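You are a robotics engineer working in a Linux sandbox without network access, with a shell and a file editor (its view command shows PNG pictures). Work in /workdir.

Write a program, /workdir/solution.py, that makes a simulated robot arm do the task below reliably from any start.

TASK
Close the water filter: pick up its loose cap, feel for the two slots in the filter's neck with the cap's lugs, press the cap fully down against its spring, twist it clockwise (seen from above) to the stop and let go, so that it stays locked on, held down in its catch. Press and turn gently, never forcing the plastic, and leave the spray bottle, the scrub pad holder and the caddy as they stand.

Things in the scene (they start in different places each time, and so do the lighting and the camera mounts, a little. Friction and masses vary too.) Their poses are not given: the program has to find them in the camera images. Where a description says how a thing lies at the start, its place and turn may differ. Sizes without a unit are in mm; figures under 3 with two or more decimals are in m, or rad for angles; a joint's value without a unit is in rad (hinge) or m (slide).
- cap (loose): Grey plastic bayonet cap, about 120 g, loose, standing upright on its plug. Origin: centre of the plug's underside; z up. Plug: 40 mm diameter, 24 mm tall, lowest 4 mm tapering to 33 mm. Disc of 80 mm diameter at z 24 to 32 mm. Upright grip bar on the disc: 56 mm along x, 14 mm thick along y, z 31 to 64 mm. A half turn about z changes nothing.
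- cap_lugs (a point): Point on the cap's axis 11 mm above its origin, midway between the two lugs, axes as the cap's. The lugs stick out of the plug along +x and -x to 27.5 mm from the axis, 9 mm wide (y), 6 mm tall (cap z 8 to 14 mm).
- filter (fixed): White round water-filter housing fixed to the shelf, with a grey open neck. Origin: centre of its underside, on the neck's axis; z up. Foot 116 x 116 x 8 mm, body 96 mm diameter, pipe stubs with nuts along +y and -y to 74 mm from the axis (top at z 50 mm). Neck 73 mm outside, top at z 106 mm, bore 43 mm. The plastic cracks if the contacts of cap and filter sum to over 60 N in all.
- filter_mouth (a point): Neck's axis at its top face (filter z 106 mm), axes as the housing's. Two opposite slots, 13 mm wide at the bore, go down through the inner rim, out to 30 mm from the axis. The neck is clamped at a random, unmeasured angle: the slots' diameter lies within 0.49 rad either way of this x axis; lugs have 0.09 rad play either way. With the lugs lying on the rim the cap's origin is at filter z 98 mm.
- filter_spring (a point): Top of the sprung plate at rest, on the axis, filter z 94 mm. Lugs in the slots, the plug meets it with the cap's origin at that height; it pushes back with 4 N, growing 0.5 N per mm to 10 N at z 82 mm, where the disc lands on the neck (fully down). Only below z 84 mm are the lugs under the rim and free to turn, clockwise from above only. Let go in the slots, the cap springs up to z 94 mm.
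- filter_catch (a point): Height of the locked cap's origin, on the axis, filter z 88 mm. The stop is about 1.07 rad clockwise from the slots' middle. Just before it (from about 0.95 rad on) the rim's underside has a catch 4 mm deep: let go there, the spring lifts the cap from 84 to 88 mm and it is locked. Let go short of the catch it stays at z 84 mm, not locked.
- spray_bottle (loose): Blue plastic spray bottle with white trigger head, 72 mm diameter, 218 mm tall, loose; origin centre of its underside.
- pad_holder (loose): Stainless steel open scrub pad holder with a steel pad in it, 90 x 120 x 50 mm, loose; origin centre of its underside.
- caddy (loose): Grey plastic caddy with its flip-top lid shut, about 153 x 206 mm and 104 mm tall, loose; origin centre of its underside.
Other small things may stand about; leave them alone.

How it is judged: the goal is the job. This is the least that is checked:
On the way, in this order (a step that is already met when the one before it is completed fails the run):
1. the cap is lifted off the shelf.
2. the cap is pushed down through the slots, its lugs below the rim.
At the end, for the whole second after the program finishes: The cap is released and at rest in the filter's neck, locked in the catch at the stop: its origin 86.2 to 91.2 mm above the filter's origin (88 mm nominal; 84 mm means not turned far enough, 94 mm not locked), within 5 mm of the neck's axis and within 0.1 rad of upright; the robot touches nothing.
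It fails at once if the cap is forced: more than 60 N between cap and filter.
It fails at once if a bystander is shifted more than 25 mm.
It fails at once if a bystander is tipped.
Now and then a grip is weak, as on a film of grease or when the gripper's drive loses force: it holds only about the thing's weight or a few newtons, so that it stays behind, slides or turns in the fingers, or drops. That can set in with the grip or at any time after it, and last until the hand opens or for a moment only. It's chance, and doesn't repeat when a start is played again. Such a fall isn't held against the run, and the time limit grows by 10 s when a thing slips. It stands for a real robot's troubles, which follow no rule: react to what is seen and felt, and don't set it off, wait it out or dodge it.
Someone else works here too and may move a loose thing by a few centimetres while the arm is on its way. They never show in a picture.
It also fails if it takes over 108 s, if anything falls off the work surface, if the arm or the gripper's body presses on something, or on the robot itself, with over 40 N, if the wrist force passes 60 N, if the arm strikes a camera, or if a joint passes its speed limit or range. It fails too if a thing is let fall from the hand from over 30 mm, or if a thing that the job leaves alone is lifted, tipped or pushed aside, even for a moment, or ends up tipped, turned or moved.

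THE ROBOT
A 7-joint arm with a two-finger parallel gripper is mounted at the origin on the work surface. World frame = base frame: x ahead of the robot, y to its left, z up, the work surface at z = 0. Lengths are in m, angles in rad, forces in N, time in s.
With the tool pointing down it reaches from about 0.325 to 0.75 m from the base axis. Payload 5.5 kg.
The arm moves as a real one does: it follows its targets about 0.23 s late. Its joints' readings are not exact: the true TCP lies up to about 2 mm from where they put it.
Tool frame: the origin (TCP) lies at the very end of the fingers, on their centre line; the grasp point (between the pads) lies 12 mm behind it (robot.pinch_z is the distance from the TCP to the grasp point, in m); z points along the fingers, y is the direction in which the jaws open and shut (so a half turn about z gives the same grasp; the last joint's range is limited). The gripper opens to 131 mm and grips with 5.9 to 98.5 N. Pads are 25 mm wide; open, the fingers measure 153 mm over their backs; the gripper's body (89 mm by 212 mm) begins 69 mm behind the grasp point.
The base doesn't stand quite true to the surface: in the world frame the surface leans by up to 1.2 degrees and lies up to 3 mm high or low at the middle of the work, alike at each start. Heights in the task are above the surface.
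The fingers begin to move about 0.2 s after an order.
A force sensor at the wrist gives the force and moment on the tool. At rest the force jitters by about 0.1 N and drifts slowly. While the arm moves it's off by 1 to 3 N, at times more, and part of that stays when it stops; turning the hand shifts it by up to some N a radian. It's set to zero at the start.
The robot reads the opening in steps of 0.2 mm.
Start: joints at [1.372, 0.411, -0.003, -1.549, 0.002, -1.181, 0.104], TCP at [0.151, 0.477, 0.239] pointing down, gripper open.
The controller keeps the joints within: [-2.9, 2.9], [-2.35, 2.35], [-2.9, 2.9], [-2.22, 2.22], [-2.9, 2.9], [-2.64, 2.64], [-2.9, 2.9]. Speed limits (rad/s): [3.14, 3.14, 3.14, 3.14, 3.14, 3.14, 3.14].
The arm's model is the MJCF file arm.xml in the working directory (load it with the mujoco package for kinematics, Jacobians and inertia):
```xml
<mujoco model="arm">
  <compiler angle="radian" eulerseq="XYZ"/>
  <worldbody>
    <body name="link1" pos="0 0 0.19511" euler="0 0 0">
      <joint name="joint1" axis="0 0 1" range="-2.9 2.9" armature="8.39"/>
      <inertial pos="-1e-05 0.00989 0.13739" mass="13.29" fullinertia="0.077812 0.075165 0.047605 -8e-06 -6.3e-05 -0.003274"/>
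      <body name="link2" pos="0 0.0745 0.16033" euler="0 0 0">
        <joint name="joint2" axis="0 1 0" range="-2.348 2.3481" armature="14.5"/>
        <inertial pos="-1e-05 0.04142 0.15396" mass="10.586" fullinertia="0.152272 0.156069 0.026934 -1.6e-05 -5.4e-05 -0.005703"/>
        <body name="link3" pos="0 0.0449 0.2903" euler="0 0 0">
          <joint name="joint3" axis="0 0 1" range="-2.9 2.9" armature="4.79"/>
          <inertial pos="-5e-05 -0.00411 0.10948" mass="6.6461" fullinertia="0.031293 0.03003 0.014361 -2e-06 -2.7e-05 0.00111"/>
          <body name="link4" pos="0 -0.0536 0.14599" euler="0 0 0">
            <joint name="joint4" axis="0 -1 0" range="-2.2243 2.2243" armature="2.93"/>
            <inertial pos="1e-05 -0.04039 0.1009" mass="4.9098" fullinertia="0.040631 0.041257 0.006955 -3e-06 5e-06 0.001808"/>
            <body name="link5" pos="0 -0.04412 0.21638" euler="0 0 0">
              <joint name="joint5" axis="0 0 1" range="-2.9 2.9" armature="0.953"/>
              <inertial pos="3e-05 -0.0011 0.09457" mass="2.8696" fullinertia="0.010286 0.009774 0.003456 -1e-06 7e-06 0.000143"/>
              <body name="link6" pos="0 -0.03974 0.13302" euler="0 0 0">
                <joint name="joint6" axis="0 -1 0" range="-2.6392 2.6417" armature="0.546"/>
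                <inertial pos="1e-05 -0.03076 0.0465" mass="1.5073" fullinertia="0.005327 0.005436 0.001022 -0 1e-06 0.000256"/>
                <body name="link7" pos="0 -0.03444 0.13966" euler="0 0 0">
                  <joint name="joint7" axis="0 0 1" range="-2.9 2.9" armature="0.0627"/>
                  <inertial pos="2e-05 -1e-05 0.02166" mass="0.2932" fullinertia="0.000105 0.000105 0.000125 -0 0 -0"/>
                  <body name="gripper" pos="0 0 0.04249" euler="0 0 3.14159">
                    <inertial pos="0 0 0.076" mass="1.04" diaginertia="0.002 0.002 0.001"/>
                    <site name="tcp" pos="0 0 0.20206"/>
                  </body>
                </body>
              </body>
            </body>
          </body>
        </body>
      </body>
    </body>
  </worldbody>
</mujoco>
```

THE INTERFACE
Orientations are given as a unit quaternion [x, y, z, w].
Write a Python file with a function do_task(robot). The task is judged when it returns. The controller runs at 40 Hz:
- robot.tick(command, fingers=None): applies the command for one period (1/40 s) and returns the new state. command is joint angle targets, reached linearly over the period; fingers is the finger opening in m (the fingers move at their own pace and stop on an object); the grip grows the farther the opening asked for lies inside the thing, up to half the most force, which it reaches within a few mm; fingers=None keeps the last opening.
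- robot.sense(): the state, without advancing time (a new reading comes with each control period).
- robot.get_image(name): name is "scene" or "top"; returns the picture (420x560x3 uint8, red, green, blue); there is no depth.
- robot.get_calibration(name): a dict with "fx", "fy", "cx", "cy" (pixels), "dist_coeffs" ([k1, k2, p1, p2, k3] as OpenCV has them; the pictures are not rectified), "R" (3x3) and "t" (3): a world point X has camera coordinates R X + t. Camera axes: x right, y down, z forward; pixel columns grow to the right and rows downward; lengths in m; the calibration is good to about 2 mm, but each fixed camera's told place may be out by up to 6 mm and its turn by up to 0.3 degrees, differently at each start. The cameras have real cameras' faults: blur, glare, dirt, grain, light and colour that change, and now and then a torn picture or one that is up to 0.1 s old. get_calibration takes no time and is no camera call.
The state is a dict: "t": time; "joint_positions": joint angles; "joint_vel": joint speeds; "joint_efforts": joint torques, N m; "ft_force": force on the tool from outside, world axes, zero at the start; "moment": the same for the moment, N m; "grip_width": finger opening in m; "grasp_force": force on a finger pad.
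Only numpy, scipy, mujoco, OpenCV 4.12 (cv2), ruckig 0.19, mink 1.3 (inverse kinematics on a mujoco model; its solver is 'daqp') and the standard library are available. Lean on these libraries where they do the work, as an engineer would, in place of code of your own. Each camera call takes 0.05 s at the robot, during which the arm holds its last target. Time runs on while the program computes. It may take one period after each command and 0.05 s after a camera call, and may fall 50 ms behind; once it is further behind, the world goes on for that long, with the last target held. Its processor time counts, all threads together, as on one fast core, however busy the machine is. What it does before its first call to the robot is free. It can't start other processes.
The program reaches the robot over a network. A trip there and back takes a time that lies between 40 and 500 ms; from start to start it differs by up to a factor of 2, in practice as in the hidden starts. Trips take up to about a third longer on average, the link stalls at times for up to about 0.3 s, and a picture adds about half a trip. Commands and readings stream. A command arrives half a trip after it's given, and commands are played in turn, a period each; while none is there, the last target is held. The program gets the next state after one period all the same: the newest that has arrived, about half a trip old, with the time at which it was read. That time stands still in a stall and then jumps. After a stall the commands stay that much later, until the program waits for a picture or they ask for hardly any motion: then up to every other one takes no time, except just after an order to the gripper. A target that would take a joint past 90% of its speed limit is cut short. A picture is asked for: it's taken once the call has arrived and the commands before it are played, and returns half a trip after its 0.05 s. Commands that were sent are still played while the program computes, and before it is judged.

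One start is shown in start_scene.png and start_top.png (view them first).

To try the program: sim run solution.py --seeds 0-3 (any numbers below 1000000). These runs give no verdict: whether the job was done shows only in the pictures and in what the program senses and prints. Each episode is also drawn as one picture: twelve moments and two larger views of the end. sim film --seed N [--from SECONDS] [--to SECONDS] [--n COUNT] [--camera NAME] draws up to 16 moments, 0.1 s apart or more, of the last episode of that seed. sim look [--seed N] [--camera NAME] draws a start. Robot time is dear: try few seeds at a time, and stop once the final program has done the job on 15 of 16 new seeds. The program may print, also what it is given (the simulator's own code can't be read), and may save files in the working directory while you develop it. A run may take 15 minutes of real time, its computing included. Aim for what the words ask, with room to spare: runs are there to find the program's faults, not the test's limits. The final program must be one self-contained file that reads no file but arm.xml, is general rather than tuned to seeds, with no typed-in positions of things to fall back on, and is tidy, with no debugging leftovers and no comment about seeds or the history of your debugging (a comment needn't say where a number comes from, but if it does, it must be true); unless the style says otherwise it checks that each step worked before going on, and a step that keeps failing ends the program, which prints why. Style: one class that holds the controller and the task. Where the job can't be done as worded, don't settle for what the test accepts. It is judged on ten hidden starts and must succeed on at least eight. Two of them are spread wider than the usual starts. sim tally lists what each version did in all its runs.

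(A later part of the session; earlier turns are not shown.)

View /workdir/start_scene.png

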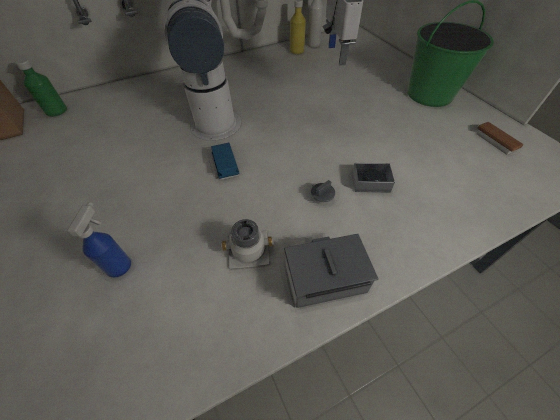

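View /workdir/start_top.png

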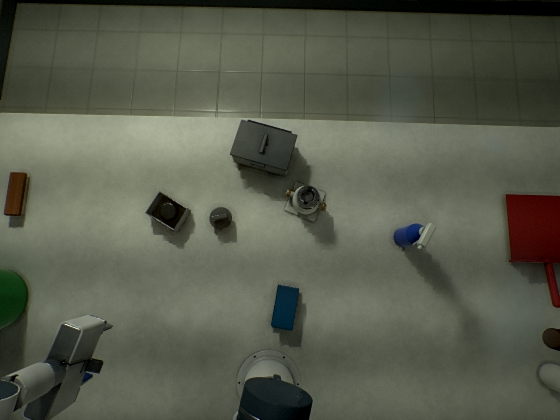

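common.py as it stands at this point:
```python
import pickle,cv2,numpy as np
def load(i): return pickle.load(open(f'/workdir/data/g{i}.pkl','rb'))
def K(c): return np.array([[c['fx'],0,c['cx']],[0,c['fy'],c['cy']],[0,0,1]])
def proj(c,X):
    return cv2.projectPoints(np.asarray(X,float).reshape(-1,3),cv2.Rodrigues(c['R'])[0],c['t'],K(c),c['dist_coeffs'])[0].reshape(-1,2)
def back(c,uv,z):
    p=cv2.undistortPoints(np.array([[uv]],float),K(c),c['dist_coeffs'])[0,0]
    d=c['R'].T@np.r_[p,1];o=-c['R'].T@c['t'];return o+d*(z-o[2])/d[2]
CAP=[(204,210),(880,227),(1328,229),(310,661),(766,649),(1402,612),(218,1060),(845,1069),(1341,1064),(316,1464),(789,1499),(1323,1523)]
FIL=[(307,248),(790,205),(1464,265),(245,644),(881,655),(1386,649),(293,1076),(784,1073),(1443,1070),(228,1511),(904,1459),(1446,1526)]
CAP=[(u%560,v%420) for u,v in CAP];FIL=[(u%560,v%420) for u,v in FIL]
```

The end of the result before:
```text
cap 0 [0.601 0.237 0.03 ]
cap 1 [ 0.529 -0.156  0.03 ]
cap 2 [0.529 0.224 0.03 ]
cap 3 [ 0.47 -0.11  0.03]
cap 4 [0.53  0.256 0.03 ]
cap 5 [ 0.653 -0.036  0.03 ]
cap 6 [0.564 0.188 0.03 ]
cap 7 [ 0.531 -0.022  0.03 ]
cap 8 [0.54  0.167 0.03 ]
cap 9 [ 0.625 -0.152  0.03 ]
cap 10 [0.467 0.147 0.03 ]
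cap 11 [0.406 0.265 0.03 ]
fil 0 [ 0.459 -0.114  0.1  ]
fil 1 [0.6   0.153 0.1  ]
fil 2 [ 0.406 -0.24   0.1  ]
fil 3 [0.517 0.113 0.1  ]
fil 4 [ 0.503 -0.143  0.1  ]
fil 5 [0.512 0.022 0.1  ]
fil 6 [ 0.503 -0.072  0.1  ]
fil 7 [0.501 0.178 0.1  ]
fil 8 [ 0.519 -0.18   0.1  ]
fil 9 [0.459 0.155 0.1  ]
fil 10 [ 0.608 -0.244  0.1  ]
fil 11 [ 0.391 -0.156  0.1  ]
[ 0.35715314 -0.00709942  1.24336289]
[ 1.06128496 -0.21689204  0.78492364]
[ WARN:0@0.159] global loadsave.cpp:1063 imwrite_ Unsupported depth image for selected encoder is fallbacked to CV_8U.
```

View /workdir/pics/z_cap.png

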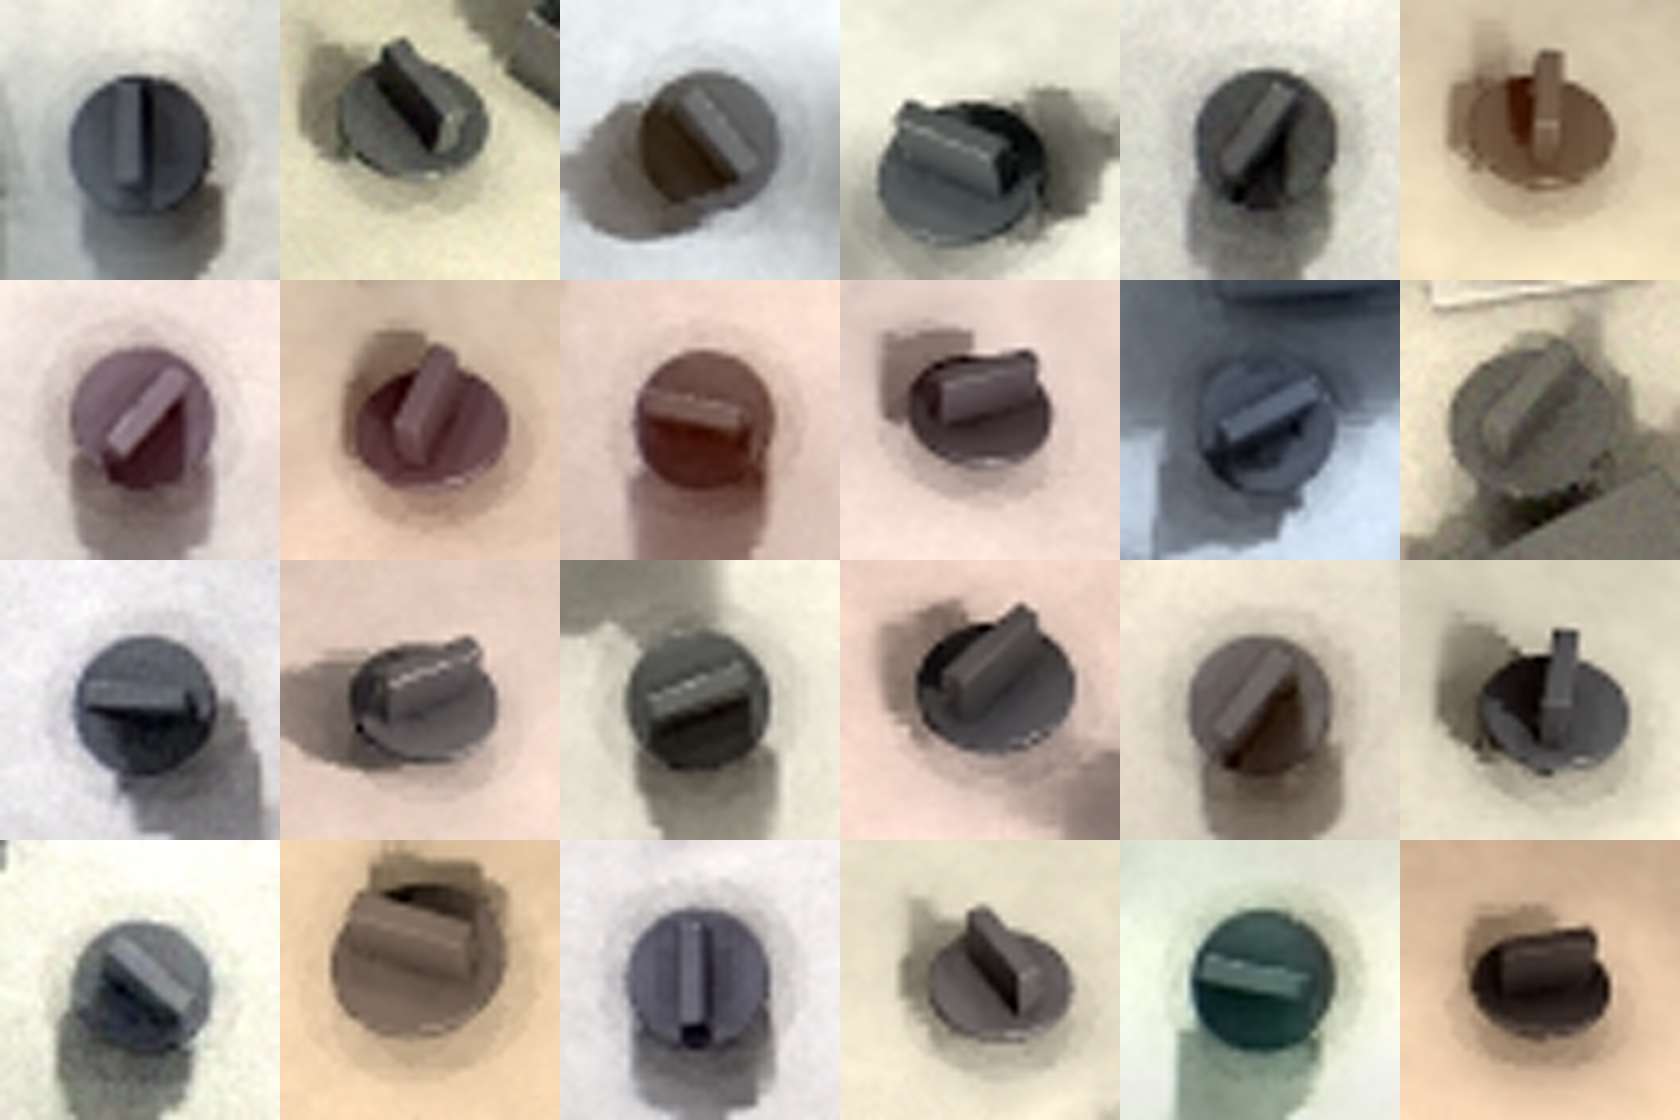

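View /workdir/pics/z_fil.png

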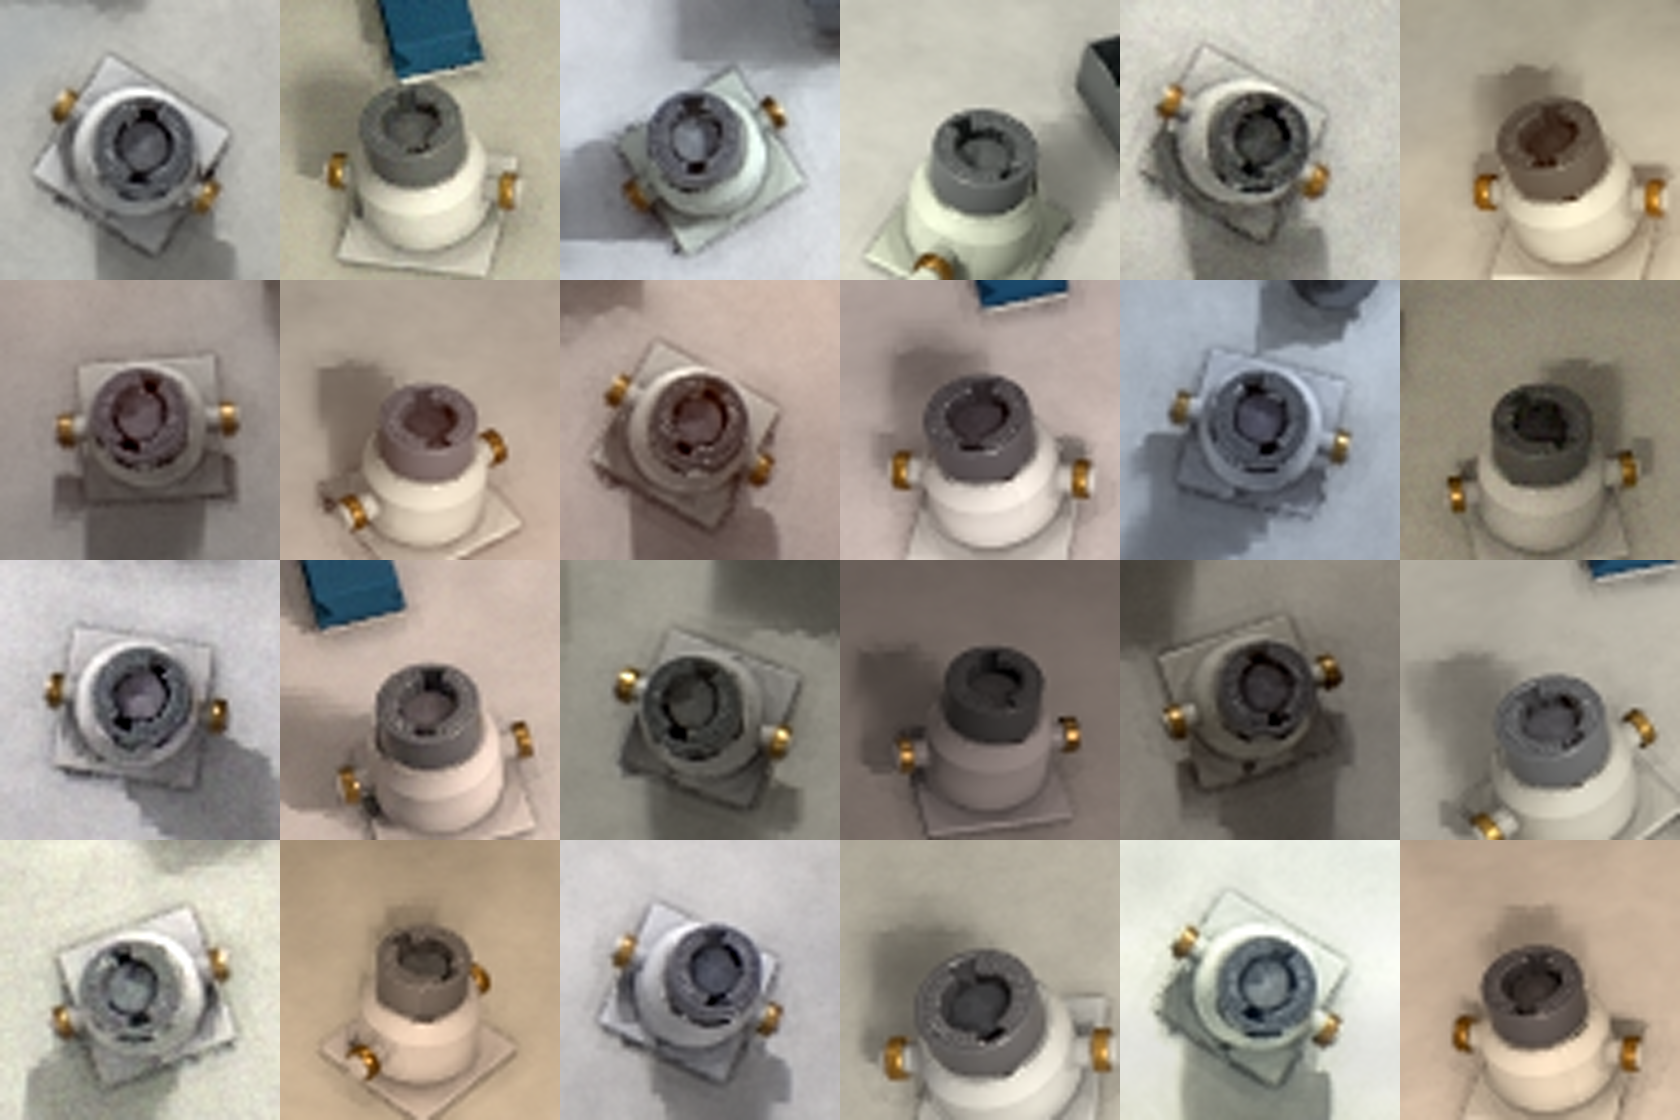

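```bash
cd /workdir; cat > per.py <<'E'
from common import *
from scipy import ndimage, optimize
import time
class View:
    def __init__(s,cal,imgs):
        s.c=cal; s.eye=-cal['R'].T@cal['t']
        rgb=np.median(np.array(imgs,np.float32),0); s.rgb=rgb
        s.gray=cv2.GaussianBlur(rgb.mean(2),(0,0),0.6); s.log=np.log(s.gray+8)
        b=cv2.GaussianBlur(rgb,(0,0),1.0)+8
        y=np.log(b[...,0]/b[...,2]).astype(np.float32)
        s.brass=y-cv2.blur(y,(25,25))
    def px(s,X):
        c=s.c;P=X@c['R'].T+c['t'];x=P[...,0]/P[...,2];y=P[...,1]/P[...,2]
        k1,k2,p1,p2,k3=c['dist_coeffs'];r=x*x+y*y;g=1+r*(k1+r*(k2+r*k3))
        return np.stack([c['fx']*(x*g+2*p1*x*y+p2*(r+2*x*x))+c['cx'],c['fy']*(y*g+p1*(r+2*y*y)+2*p2*x*y)+c['cy']],-1)
    def at(s,im,uv):
        return ndimage.map_coordinates(im,[uv[...,1],uv[...,0]],order=1,mode='nearest')
    def outline(s,xy,r,z0,z1,n):
        a=np.arange(n)*2*np.pi/n;e=np.stack([np.cos(a),np.sin(a),0*a],-1)
        C=np.concatenate([xy,0*xy[...,:1]],-1)[...,None,:]
        P=C+r*e
        P[...,2]=np.where(((s.eye-P)*e).sum(-1)>0,z0,z1)
        return P,e
    def round_score(s,xy,r,z0,z1,n=20):
        P,e=s.outline(xy,r,z0,z1,n)
        d=s.at(s.log,s.px(P+.005*e))-s.at(s.log,s.px(P-.005*e))
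        return np.clip(d/.2,-1,1).mean(-1)
G=np.stack(np.meshgrid(np.arange(.25,.82,.004),np.arange(-.52,.52,.004),indexing='ij'),-1)
if __name__=='__main__':
  for i in range(12):
    d=load(i);V=[View(d['cal'][n],d['img'][n]) for n in('top','scene')]
    for nm,m,T,z in(('cap',(.04,.024,.032),CAP,.03),('fil',(.0365,.078,.106),FIL,.1)):
        t=time.time();S=[v.round_score(G,*m) for v in V];M=[ndimage.maximum_filter(x,5) for x in S]
        tot=S[0]+ndimage.maximum_filter(S[1],9);out=[];tr=back(d['cal']['top'],T[i],z)[:2]
        for k in range(3):
            j=np.unravel_index(tot.argmax(),tot.shape);out.append(f'{np.linalg.norm(G[j]-tr)*1e3:4.0f}mm {S[0][j]:.2f}+{tot[j]-S[0][j]:.2f}')
            tot[np.linalg.norm(G-G[j],axis=-1)<.04]=-9
        print(i,nm,out,round(time.time()-t,2))
E
python per.py
```

```text
0 cap [' 179mm 0.84+0.88', '   8mm 0.84+0.86', ' 683mm 0.84+0.69'] 0.3
0 fil ['   6mm 1.00+0.97', ' 509mm 0.92+0.61', ' 367mm 0.63+0.75'] 0.24
1 cap ['   1mm 1.00+0.88', ' 533mm 0.97+0.79', ' 351mm 0.68+0.91'] 0.24
1 fil ['   4mm 0.97+1.00', ' 581mm 0.77+0.85', '  36mm 0.26+0.99'] 0.24
2 cap ['   3mm 1.00+0.93', ' 190mm 0.91+0.80', ' 234mm 0.98+0.60'] 0.24
2 fil ['   4mm 0.99+0.98', ' 294mm 0.93+0.78', ' 249mm 0.82+0.78'] 0.24
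3 cap [' 541mm 0.97+0.92', '   2mm 1.00+0.89', ' 280mm 0.80+0.75'] 0.26
3 fil ['   3mm 0.97+0.91', ' 471mm 0.83+0.74', ' 287mm 0.96+0.60'] 0.24
4 cap ['   4mm 1.00+0.97', ' 224mm 0.88+0.97', '  44mm 0.84+0.68'] 0.25
4 fil ['   2mm 0.99+0.99', ' 318mm 0.85+0.75', ' 380mm 0.97+0.55'] 0.25
5 cap [' 436mm 0.96+0.81', ' 398mm 0.74+0.67', ' 187mm 0.54+0.86'] 0.24
5 fil ['   2mm 1.00+1.00', ' 474mm 0.78+0.77', ' 384mm 0.96+0.57'] 0.24
6 cap ['   6mm 1.00+0.93', ' 253mm 0.97+0.63', ' 606mm 0.85+0.74'] 0.23
6 fil ['   1mm 1.00+1.00', ' 492mm 1.00+0.61', ' 345mm 0.75+0.76'] 0.23
7 cap ['   5mm 1.00+0.99', ' 417mm 0.85+0.82', '  45mm 0.88+0.70'] 0.25
7 fil ['   7mm 1.00+1.00', ' 594mm 0.84+0.72', ' 211mm 0.90+0.61'] 0.22
8 cap ['   6mm 1.00+0.93', ' 264mm 1.00+0.89', ' 561mm 0.87+0.69'] 0.23
8 fil ['   7mm 0.95+0.95', ' 195mm 0.87+0.70', ' 581mm 0.95+0.47'] 0.23
9 cap ['   3mm 1.00+1.00', '  45mm 0.97+0.82', ' 598mm 0.84+0.79'] 0.23
9 fil ['  11mm 0.89+0.96', ' 341mm 0.93+0.70', ' 620mm 0.83+0.72'] 0.23
10 cap ['   2mm 0.93+0.92', ' 361mm 0.86+0.83', ' 608mm 0.76+0.75'] 0.23
10 fil ['  10mm 1.00+0.85', ' 670mm 1.00+0.64', ' 182mm 0.88+0.71'] 0.22
11 cap ['   1mm 1.00+0.95', ' 178mm 0.84+0.90', ' 645mm 0.68+0.74'] 0.23
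11 fil ['   5mm 0.99+1.00', ' 578mm 0.72+0.64', ' 408mm 0.99+0.30'] 0.23
```

```bash
cd /workdir; cat > per2.py <<'E'
from per import *
def fit_round(v,xy,r,z0,z1,n=48):
    xy=np.array(xy,float)
    for reach,scale in((.008,.002),(.005,.001),(.003,.0008)):
        P,e=v.outline(xy,r,z0,z1,n)
        s=np.arange(-reach,reach+1e-6,.00025)
        Q=P[:,None]+s[None,:,None]*e[:,None]
        uv=v.px(Q);T=v.px(P+.001*np.cross([0,0,1],e))-v.px(P);N=np.stack([T[:,1],-T[:,0]],-1);N/=np.linalg.norm(N,axis=1)[:,None]
        N*=np.sign((N*(uv[:,-1]-uv[:,0])).sum(1))[:,None]
        g=v.at(v.log,uv+.7*N[:,None])-v.at(v.log,uv-.7*N[:,None])
        k=g.argmax(1);w=np.clip(g.max(1)/.12,0,1)*((k>0)&(k<len(s)-1));off=s[k]
        A=np.c_[e[:,:2],np.ones(n)];x=np.zeros(3);ww=w
        for it in range(8):
            x=np.linalg.solve(A.T@(A*ww[:,None])+np.diag([.1,.1,5]),A.T@(ww*off))
            ww=w/(1+((off-A@x)/(1.5*scale))**2)**(1 if it<3 else 2)
        xy=xy+x[:2]
    q=np.mean(w*np.exp(-.5*((off-A@x)/.001)**2))
    return xy,q,x[2]
def bar_scores(v,xy,z,yaws):
    out=[]
    for a in yaws:
        ex=np.array([np.cos(a),np.sin(a),0]);ey=np.array([-ex[1],ex[0],0]);ez=np.array([0,0,1.]);C=np.r_[xy,z]
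        E=[]
        for u,h,t,l,n in((ey,.007,ex,.024,10),(-ey,.007,ex,.024,10),(ex,.028,ey,.003,2),(-ex,.028,ey,.003,2)):
            for zz in(.064,.032):
                M=C+u*h+ez*zz
                if zz>.05 or (v.eye-M)@u>.15*np.linalg.norm(v.eye-M): E.append((M+np.linspace(-l,l,n)[:,None]*t,t))
        sc=0;tot=0
        for P,t in E:
            uv=v.px(P);T=v.px(P+.001*t)-uv;T/=np.linalg.norm(T,axis=1)[:,None];N=T[:,::-1]*[1,-1]
            b=-9
            for sh in(-.5,0,.5):
                p=uv+sh*N
                gn=v.at(v.log,p+.8*N)-v.at(v.log,p-.8*N);gt=v.at(v.log,p+.8*T)-v.at(v.log,p-.8*T)
                b=max(b,np.sum(np.tanh(abs(gn)/.2)-np.tanh(abs(gt)/.2)))
            sc+=b;tot+=len(P)
        out.append(sc/tot)
    return np.array(out)
Y=np.arange(0,np.pi,np.pi/36)
if __name__=='__main__':
  for i in range(12):
    d=load(i);V=[View(d['cal'][n],d['img'][n]) for n in('top','scene')]
    for nm,m,T,z in(('cap',(.04,.024,.032),CAP,.03),('fil',(.0365,.078,.106),FIL,.1)):
        t=time.time();S=[v.round_score(G,*m) for v in V]
        tot=S[0]+ndimage.maximum_filter(S[1],9);out=[];tr=back(d['cal']['top'],T[i],z)[:2]
        for k in range(8):
            j=np.unravel_index(tot.argmax(),tot.shape);near=np.linalg.norm(G-G[j],axis=-1)
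            f0=fit_round(V[0],G[j],*m);j1=np.unravel_index(np.where(near<.022,S[1],-9).argmax(),tot.shape);f1=fit_round(V[1],G[j1],*m)
            s=f'{np.linalg.norm(f0[0]-tr)*1e3:3.0f}mm q {f0[1]:.2f} {f1[1]:.2f} dr {f0[2]*1e3:.1f} {f1[2]*1e3:.1f} d{((f1[0]-f0[0])*1e3).round(1)}'
            if nm=='cap':
                b=[bar_scores(v,f[0],0,Y) for v,f in zip(V,(f0,f1))];s+=f' bar {b[0].max():.2f}@{b[0].argmax()*5} {b[1].max():.2f}@{b[1].argmax()*5}'
            out.append((f0[1]+f1[1],s))
            tot[near<.03]=-9
        out.sort(reverse=True)
        print(i,nm,out[0][1],' || ',out[1][1])
E
python per2.py | sort -k2,2 -s
```

```text
0 cap   3mm q 0.68 0.49 dr -0.4 -0.2 d[-14.9   3.9] bar 0.40@0 0.49@0  ||  397mm q 0.19 0.48 dr -0.2 -0.0 d[-6.6  2. ] bar 0.30@90 0.15@165
1 cap   4mm q 0.75 0.67 dr -0.9 -0.9 d[ 10.3 -11. ] bar 0.53@40 0.32@35  ||  321mm q 0.28 0.45 dr -0.1 -0.4 d[16.8 14.9] bar 0.30@100 0.23@5
2 cap   2mm q 0.77 0.58 dr -0.7 -0.5 d[-10.7   4.2] bar 0.51@145 0.33@150  ||   42mm q 0.38 0.58 dr -0.4 -0.5 d[33.4  2.8] bar 0.22@70 0.33@150
3 cap   3mm q 0.70 0.51 dr -0.6 -1.0 d[1.4 3.3] bar 0.59@140 0.29@140  ||  261mm q 0.18 0.48 dr -0.2 0.1 d[-3.9 -6.9] bar 0.18@40 0.14@5
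4 cap   2mm q 0.74 0.65 dr -0.9 -0.7 d[-11.6   2. ] bar 0.55@80 0.38@80  ||   32mm q 0.19 0.65 dr -0.2 -0.7 d[22.3 -1.1] bar 0.21@55 0.38@80
5 cap 401mm q 0.35 0.31 dr -0.1 0.3 d[18.2  0.7] bar 0.06@170 0.07@45  ||   19mm q 0.19 0.47 dr -0.1 -0.2 d[-15.6 -15. ] bar 0.24@115 0.36@120
6 cap   2mm q 0.78 0.56 dr -0.8 -0.7 d[-0.1  3.9] bar 0.46@90 0.35@85  ||  269mm q 0.63 0.20 dr 0.0 -0.2 d[  8.3 -11.2] bar 0.28@150 0.23@35
7 cap   3mm q 0.71 0.71 dr -1.1 -0.7 d[-7.4  6.1] bar 0.63@110 0.30@110  ||   41mm q 0.14 0.71 dr -0.0 -0.6 d[ 21.1 -22. ] bar 0.33@10 0.30@110
8 cap   3mm q 0.74 0.60 dr -0.6 -0.6 d[6.1 0.2] bar 0.49@145 0.43@145  ||   24mm q 0.11 0.60 dr -0.0 -0.6 d[-18.6  10.5] bar 0.23@90 0.43@145
9 cap   3mm q 0.77 0.66 dr -0.9 -0.5 d[-9.9  1.2] bar 0.44@50 0.31@50  ||   45mm q 0.43 0.65 dr -0.4 -0.5 d[ 29.7 -12.7] bar 0.20@45 0.31@50
10 cap   3mm q 0.61 0.65 dr -0.0 -0.4 d[1.5 6. ] bar 0.47@0 0.46@0  ||  418mm q 0.24 0.41 dr -0.0 -1.1 d[15.2  4.7] bar 0.26@100 0.15@0
11 cap   1mm q 0.85 0.56 dr -0.7 -1.0 d[-1.  -1.9] bar 0.53@80 0.28@80  ||  179mm q 0.35 0.29 dr 0.3 -0.3 d[-18.9   8.9] bar 0.12@90 0.19@80
0 fil   5mm q 0.74 0.56 dr 0.3 0.8 d[-8.1 -1.3]  ||  361mm q 0.61 0.19 dr -0.6 0.2 d[13.5 19. ]
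1 fil   5mm q 0.62 0.67 dr 0.8 0.1 d[ 10.4 -11. ]  ||   33mm q 0.25 0.67 dr -0.1 0.1 d[-9.9 19.4]
2 fil   2mm q 0.59 0.67 dr -0.6 0.4 d[2. 5.]  ||  256mm q 0.39 0.38 dr -0.1 -0.4 d[  5.9 -19.1]
3 fil   3mm q 0.62 0.68 dr 0.6 0.5 d[5.1 1.2]  ||  222mm q 0.71 0.10 dr -0.2 -0.1 d[32.3 -3.2]
4 fil   4mm q 0.70 0.63 dr 0.5 0.5 d[-0.3 -5.4]  ||  384mm q 0.59 0.17 dr -0.7 -0.1 d[ 15.9 -20.9]
5 fil   2mm q 0.64 0.72 dr 0.6 0.3 d[ 4.1 -4. ]  ||  472mm q 0.35 0.41 dr -0.0 -0.4 d[-3.7 -9.3]
6 fil   3mm q 0.60 0.62 dr 0.4 0.2 d[6.7 2.2]  ||  252mm q 0.66 0.16 dr -0.5 0.0 d[ 15.2 -13.1]
7 fil   8mm q 0.55 0.70 dr 0.2 0.5 d[-2.6  7.7]  ||   30mm q 0.26 0.70 dr 0.2 0.6 d[-18.5 -13.2]
8 fil   9mm q 0.51 0.59 dr 0.0 0.0 d[13.1  2.7]  ||   33mm q 0.19 0.59 dr 0.2 0.0 d[-9.7 10.2]
9 fil 332mm q 0.62 0.52 dr -0.5 0.5 d[ 38.2 -13.2]  ||   11mm q 0.50 0.48 dr -0.0 0.4 d[-9.8 -1. ]
10 fil  11mm q 0.63 0.56 dr -0.3 0.1 d[7.6 2.5]  ||  411mm q 0.63 0.10 dr -0.1 0.0 d[ 5.8 -2.1]
11 fil   5mm q 0.64 0.59 dr 0.4 0.4 d[ 9.3 -4.7]  ||  407mm q 0.74 0.09 dr -0.8 0.0 d[27.6 -7. ]
```

```bash
cd /workdir; cat > vis.py <<'E'
import cv2
import numpy as np
from scipy import ndimage

UP = np.array([0.0, 0.0, 1.0])
DISC = (0.040, 0.024, 0.032)
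NECK = (0.0365, 0.078, 0.106)


def spokes(angles):
    return np.stack([np.cos(angles), np.sin(angles), np.zeros_like(angles)], -1)


def unit(v):
    return v / np.linalg.norm(v, axis=-1, keepdims=True)


def project(view, points):
    p = points @ view["R"].T + view["t"]
    x, y = p[..., 0] / p[..., 2], p[..., 1] / p[..., 2]
    k1, k2, p1, p2, k3 = view["dist_coeffs"]
    r = x * x + y * y
    g = 1 + r * (k1 + r * (k2 + r * k3))
    return np.stack([view["fx"] * (x * g + 2 * p1 * x * y + p2 * (r + 2 * x * x)) + view["cx"],
                     view["fy"] * (y * g + p1 * (r + 2 * y * y) + 2 * p2 * x * y) + view["cy"]], -1)


def sample(image, uv):
    return ndimage.map_coordinates(image, [uv[..., 1], uv[..., 0]], order=1, mode="nearest")


def make_view(cal, pictures):
    rgb = np.median(np.array(pictures, np.float32), axis=0)
    log = np.log(cv2.GaussianBlur(rgb.mean(2), (0, 0), 0.6) + 8)
    gx, gy = (cv2.Sobel(log, cv2.CV_32F, *d, scale=1 / 8) for d in ((1, 0), (0, 1)))
    norm = np.sqrt(gx * gx + gy * gy + 0.03 ** 2)
    soft = cv2.GaussianBlur(rgb, (0, 0), 1.0) + 8
    warm = np.log(soft[..., 0] / soft[..., 2])
    return dict(cal, eye=-cal["R"].T @ cal["t"], log=log, edge=(gx + 1j * gy) / norm,
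                brass=warm - cv2.blur(warm, (25, 25)))


def outline(view, origin, shape, count):
    radius, bottom, top = shape
    out = spokes(np.arange(count) * 2 * np.pi / count)
    points = origin[..., None, :] + radius * out
    facing = np.sum((view["eye"] - points) * out, -1) > 0
    points[..., 2] += np.where(facing, bottom, top)
    uv = project(view, points)
    along = unit(project(view, points + 1e-3 * np.cross(UP, out)) - uv)
    return points, out, uv, along[..., ::-1] * [-1, 1]


def outline_map(view, grid, shape):
    coarse = grid[::8, ::8]
    _, _, uv, normal = outline(view, coarse, shape, 28)
    index = np.indices(grid.shape[:2], np.float32) / 8
    total = 0
    for k in range(uv.shape[2]):
        both = np.concatenate([uv[:, :, k], normal[:, :, k]], -1).astype(np.float32)
        u, v, nx, ny = cv2.split(cv2.remap(both, index[1], index[0], cv2.INTER_LINEAR))
        gx, gy = (cv2.remap(np.ascontiguousarray(g), u, v, cv2.INTER_LINEAR) for g in (view["edge"].real, view["edge"].imag))
        across, along = gx * nx + gy * ny, gx * ny - gy * nx
        total = total + np.where(across > 0, 1, 0.3) * across ** 2 - along ** 2
    return total / uv.shape[2]


def fit_outline(view, origin, shape):
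    origin = np.array(origin, float)
    for reach, scale in ((0.004, 0.002), (0.003, 0.0012)):
        points, out, _, normal = outline(view, origin, shape, 48)
        steps = np.arange(-reach, reach + 1e-6, 0.00025)
        uv = project(view, points[:, None] + steps[:, None] * out[:, None])
        rise = sample(view["log"], uv + 0.7 * normal[:, None]) - sample(view["log"], uv - 0.7 * normal[:, None])
        best = rise.argmax(1)
        strength = np.clip(rise.max(1) / 0.12, 0, 1) * (best > 0) * (best < len(steps) - 1)
        design = np.c_[out[:, :2], np.ones(len(out))]
        weight = strength
        for _ in range(8):
            x = np.linalg.solve(design.T @ (design * weight[:, None]) + np.diag([0.1, 0.1, 5]), design.T @ (weight * steps[best]))
            weight = strength / (1 + ((steps[best] - design @ x) / scale) ** 2) ** 2
        origin[:2] += x[:2]
    return origin, np.mean(weight)


def bar_scores(view, origin, yaws):
    x = spokes(yaws)
    y = np.cross(UP, x)
    total, count = 0, 0
    for side, half, along, length, n in ((y, 0.007, x, 0.024, 10), (-y, 0.007, x, 0.024, 10), (x, 0.028, y, 0.003, 2), (-x, 0.028, y, 0.003, 2)):
        for z in (0.064, 0.032):
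            middle = origin + half * side + z * UP
            seen = (z > 0.05) | (np.sum(unit(view["eye"] - middle) * side, -1) > 0.15)
            points = middle[:, None] + np.linspace(-length, length, n)[:, None] * along[:, None]
            uv = project(view, points)
            t = unit(project(view, points + 1e-3 * along[:, None]) - uv)
            normal = t[..., ::-1] * [1, -1]
            p = uv + np.array([-0.5, 0, 0.5])[:, None, None, None] * normal
            across, lengthwise = (np.tanh(abs(sample(view["log"], p + 0.8 * d) - sample(view["log"], p - 0.8 * d)) / 0.2) for d in (normal, t))
            total = total + seen * (across - lengthwise).sum(-1).max(0)
            count = count + seen * n
    return total / count


def nut_scores(view, origin, yaws):
    y = np.cross(UP, spokes(yaws))
    return sum(np.clip(sample(view["brass"], project(view, origin + s * 0.067 * y + 0.038 * UP)), 0, 0.6) for s in (1, -1))


def slot_scores(view, origin, yaws):
    total = 0
    for turn in (0, np.pi):
        x = spokes(yaws + turn)
        y = np.cross(UP, x)
        points = np.array([origin + r * x + s * y + 0.105 * UP for r in (0.023, 0.025, 0.027) for s in (-0.004, 0, 0.004)])
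        total = total - sample(view["log"], project(view, points)).mean(0)
    return total - np.median(total)


def candidates(view, grid, shape, count):
    score = outline_map(view, grid, shape)
    peaks = np.argwhere(score == ndimage.maximum_filter(score, 7))
    peaks = peaks[np.argsort(-score[tuple(peaks.T)])[:count]]
    return [(fit_outline(view, grid[i, j], shape)[0], score[i, j]) for i, j in peaks]
E
cat > t1.py <<'E'
from common import load,back,CAP,FIL
from vis import *
import time,glob
G=np.stack(np.meshgrid(.25+np.arange(8*29+1)*.0025,-.52+np.arange(8*52+1)*.0025,[0.],indexing='ij'),-1)[:,:,0]
Y=np.arange(0,np.pi,np.pi/72)
for nm,m,T,z,f in(('cap',DISC,CAP,.03,bar_scores),('fil',NECK,FIL,.1,nut_scores)):
  for i in range(12):
    d=load(i);V=[make_view(d['cal'][n],d['img'][n]) for n in('top','scene')];t=time.time()
    tr=back(d['cal']['top'],T[i],z)[:2]
    C=[candidates(v,G,m,25) for v in V];out=[]
    for a,qa in C[0]:
      for b,qb in C[1]:
        if np.linalg.norm(a-b)<.028:
            s=f(V[0],a,Y),f(V[1],b,Y);k=(s[0]+s[1]).argmax()
            e=''
            if nm=='fil':
                yy=Y[k]+np.linspace(-.7,.7,57);u=[slot_scores(v,p,yy) for v,p in zip(V,(a,b))];e=f'slot {yy[u[0].argmax()]-Y[k]:.2f}({u[0].max():.2f}) {yy[u[1].argmax()]-Y[k]:.2f}({u[1].max():.2f})'
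            out.append((qa+qb+s[0][k]+s[1][k],f'{np.linalg.norm(a[:2]-tr)*1e3:3.0f}mm q {qa:.2f} {qb:.2f} f {s[0][k]:.2f} {s[1][k]:.2f} yaw {Y[k]:.2f} d {((b-a)*1e3)[:2].round(0)} {e}'))
    out.sort(reverse=True);print(nm,i,f'{out[0][0]:.2f}',out[0][1],'||',f'{out[1][0]:.2f}',out[1][1][:32],f'{time.time()-t:.2f}s')
E
python t1.py
```

```text
cap 0 2.38   3mm q 0.75 0.74 f 0.41 0.48 yaw 0.04 d [-15.   4.]  || 1.65 152mm q 0.58 0.63 f 0.20 0.25 ya 0.25s
cap 1 2.50   4mm q 0.87 0.77 f 0.54 0.32 yaw 0.65 d [ 10. -11.]  || 1.48 528mm q 0.77 0.49 f 0.13 0.09 ya 0.31s
cap 2 2.55   2mm q 0.90 0.82 f 0.51 0.33 yaw 2.57 d [-10.   4.]  || 1.53 192mm q 0.56 0.57 f 0.10 0.29 ya 0.31s
cap 3 2.47   3mm q 0.83 0.77 f 0.59 0.29 yaw 2.44 d [1. 3.]  || 2.01  17mm q 0.52 0.77 f 0.44 0.29 ya 0.31s
cap 4 2.64   2mm q 0.89 0.82 f 0.55 0.38 yaw 1.40 d [-12.   2.]  || 1.62 224mm q 0.53 0.67 f 0.18 0.25 ya 0.30s
cap 5 1.97   1mm q 0.44 0.54 f 0.63 0.36 yaw 2.05 d [ 0. -2.]  || 1.77  22mm q 0.38 0.54 f 0.48 0.36 ya 0.33s
cap 6 2.51   2mm q 0.90 0.77 f 0.50 0.34 yaw 1.53 d [-0.  4.]  || 1.63 253mm q 0.61 0.58 f 0.18 0.27 ya 0.27s
cap 7 2.73   3mm q 0.91 0.86 f 0.65 0.31 yaw 1.96 d [-7.  6.]  || 1.67  41mm q 0.66 0.51 f 0.35 0.15 ya 0.29s
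cap 8 2.57   2mm q 0.86 0.79 f 0.49 0.43 yaw 2.53 d [6. 0.]  || 1.85   2mm q 0.86 0.54 f 0.46 -0.00 y 0.26s
cap 9 2.44   3mm q 0.84 0.84 f 0.46 0.30 yaw 0.83 d [-10.   1.]  || 1.91   3mm q 0.84 0.37 f 0.46 0.25 ya 0.30s
cap 10 2.54   3mm q 0.79 0.80 f 0.48 0.47 yaw 0.04 d [2. 6.]  || 2.09  17mm q 0.50 0.80 f 0.31 0.47 ya 0.36s
cap 11 2.58   1mm q 0.93 0.84 f 0.53 0.28 yaw 1.40 d [-1. -2.]  || 1.60 179mm q 0.71 0.56 f 0.07 0.26 ya 0.32s
fil 0 3.40   5mm q 0.83 0.90 f 0.93 0.74 yaw 2.57 d [-8. -1.] slot 0.38(1.41) 0.40(0.27) || 1.96  18mm q 0.30 0.90 f 0.00 0.77 ya 0.19s
fil 1 2.80   5mm q 0.82 0.90 f 1.02 0.05 yaw 0.52 d [ 11. -11.] slot -0.45(1.02) -0.47(0.75) || 1.39 580mm q 0.56 0.50 f 0.05 0.27 ya 0.18s
fil 2 3.52   2mm q 0.78 0.90 f 1.20 0.65 yaw 2.71 d [2. 5.] slot 0.10(1.22) 0.07(0.28) || 2.04 221mm q 0.45 0.47 f 0.84 0.28 ya 0.19s
fil 3 3.05   3mm q 0.74 0.85 f 1.09 0.36 yaw 0.09 d [5. 1.] slot -0.40(1.24) -0.35(0.21) || 1.77 282mm q 0.41 0.47 f 0.58 0.31 ya 0.18s
fil 4 3.52   4mm q 0.81 0.90 f 1.07 0.74 yaw 2.62 d [-0. -5.] slot 0.02(0.65) 0.05(0.35) || 1.67 542mm q 0.52 0.42 f 0.60 0.13 ya 0.18s
fil 5 3.50   2mm q 0.86 0.93 f 0.88 0.83 yaw 2.88 d [ 4. -4.] slot 0.45(1.48) 0.45(0.47) || 2.11   2mm q 0.86 0.37 f 0.88 0.00 ya 0.18s
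fil 6 3.50   4mm q 0.85 0.88 f 0.99 0.77 yaw 3.01 d [7. 2.] slot -0.45(1.71) -0.40(0.73) || 2.07   4mm q 0.85 0.22 f 0.99 0.00 ya 0.18s
fil 7 3.39   8mm q 0.78 0.95 f 0.93 0.73 yaw 2.84 d [-2.  8.] slot -0.07(0.81) -0.12(0.24) || 1.97 313mm q 0.42 0.43 f 0.74 0.38 ya 0.18s
fil 8 3.37   9mm q 0.68 0.87 f 1.20 0.61 yaw 0.39 d [13.  3.] slot -0.12(1.26) -0.07(0.24) || 2.08   9mm q 0.68 0.20 f 1.20 0.00 ya 0.18s
fil 9 2.52  11mm q 0.68 0.86 f 0.72 0.25 yaw 0.26 d [-10.  -1.] slot 0.00(1.05) -0.03(0.29) || 1.82 258mm q 0.41 0.46 f 0.53 0.42 ya 0.19s
fil 10 3.42  11mm q 0.86 0.76 f 0.90 0.89 yaw 2.71 d [8. 3.] slot 0.43(0.53) 0.50(0.60) || 2.10  11mm q 0.86 0.32 f 0.92 0.00 ya 0.18s
fil 11 2.84   5mm q 0.84 0.95 f 0.41 0.64 yaw 2.57 d [ 9. -5.] slot 0.08(0.23) 0.12(0.27) || 1.71   5mm q 0.84 0.46 f 0.41 0.00 ya 0.18s
```

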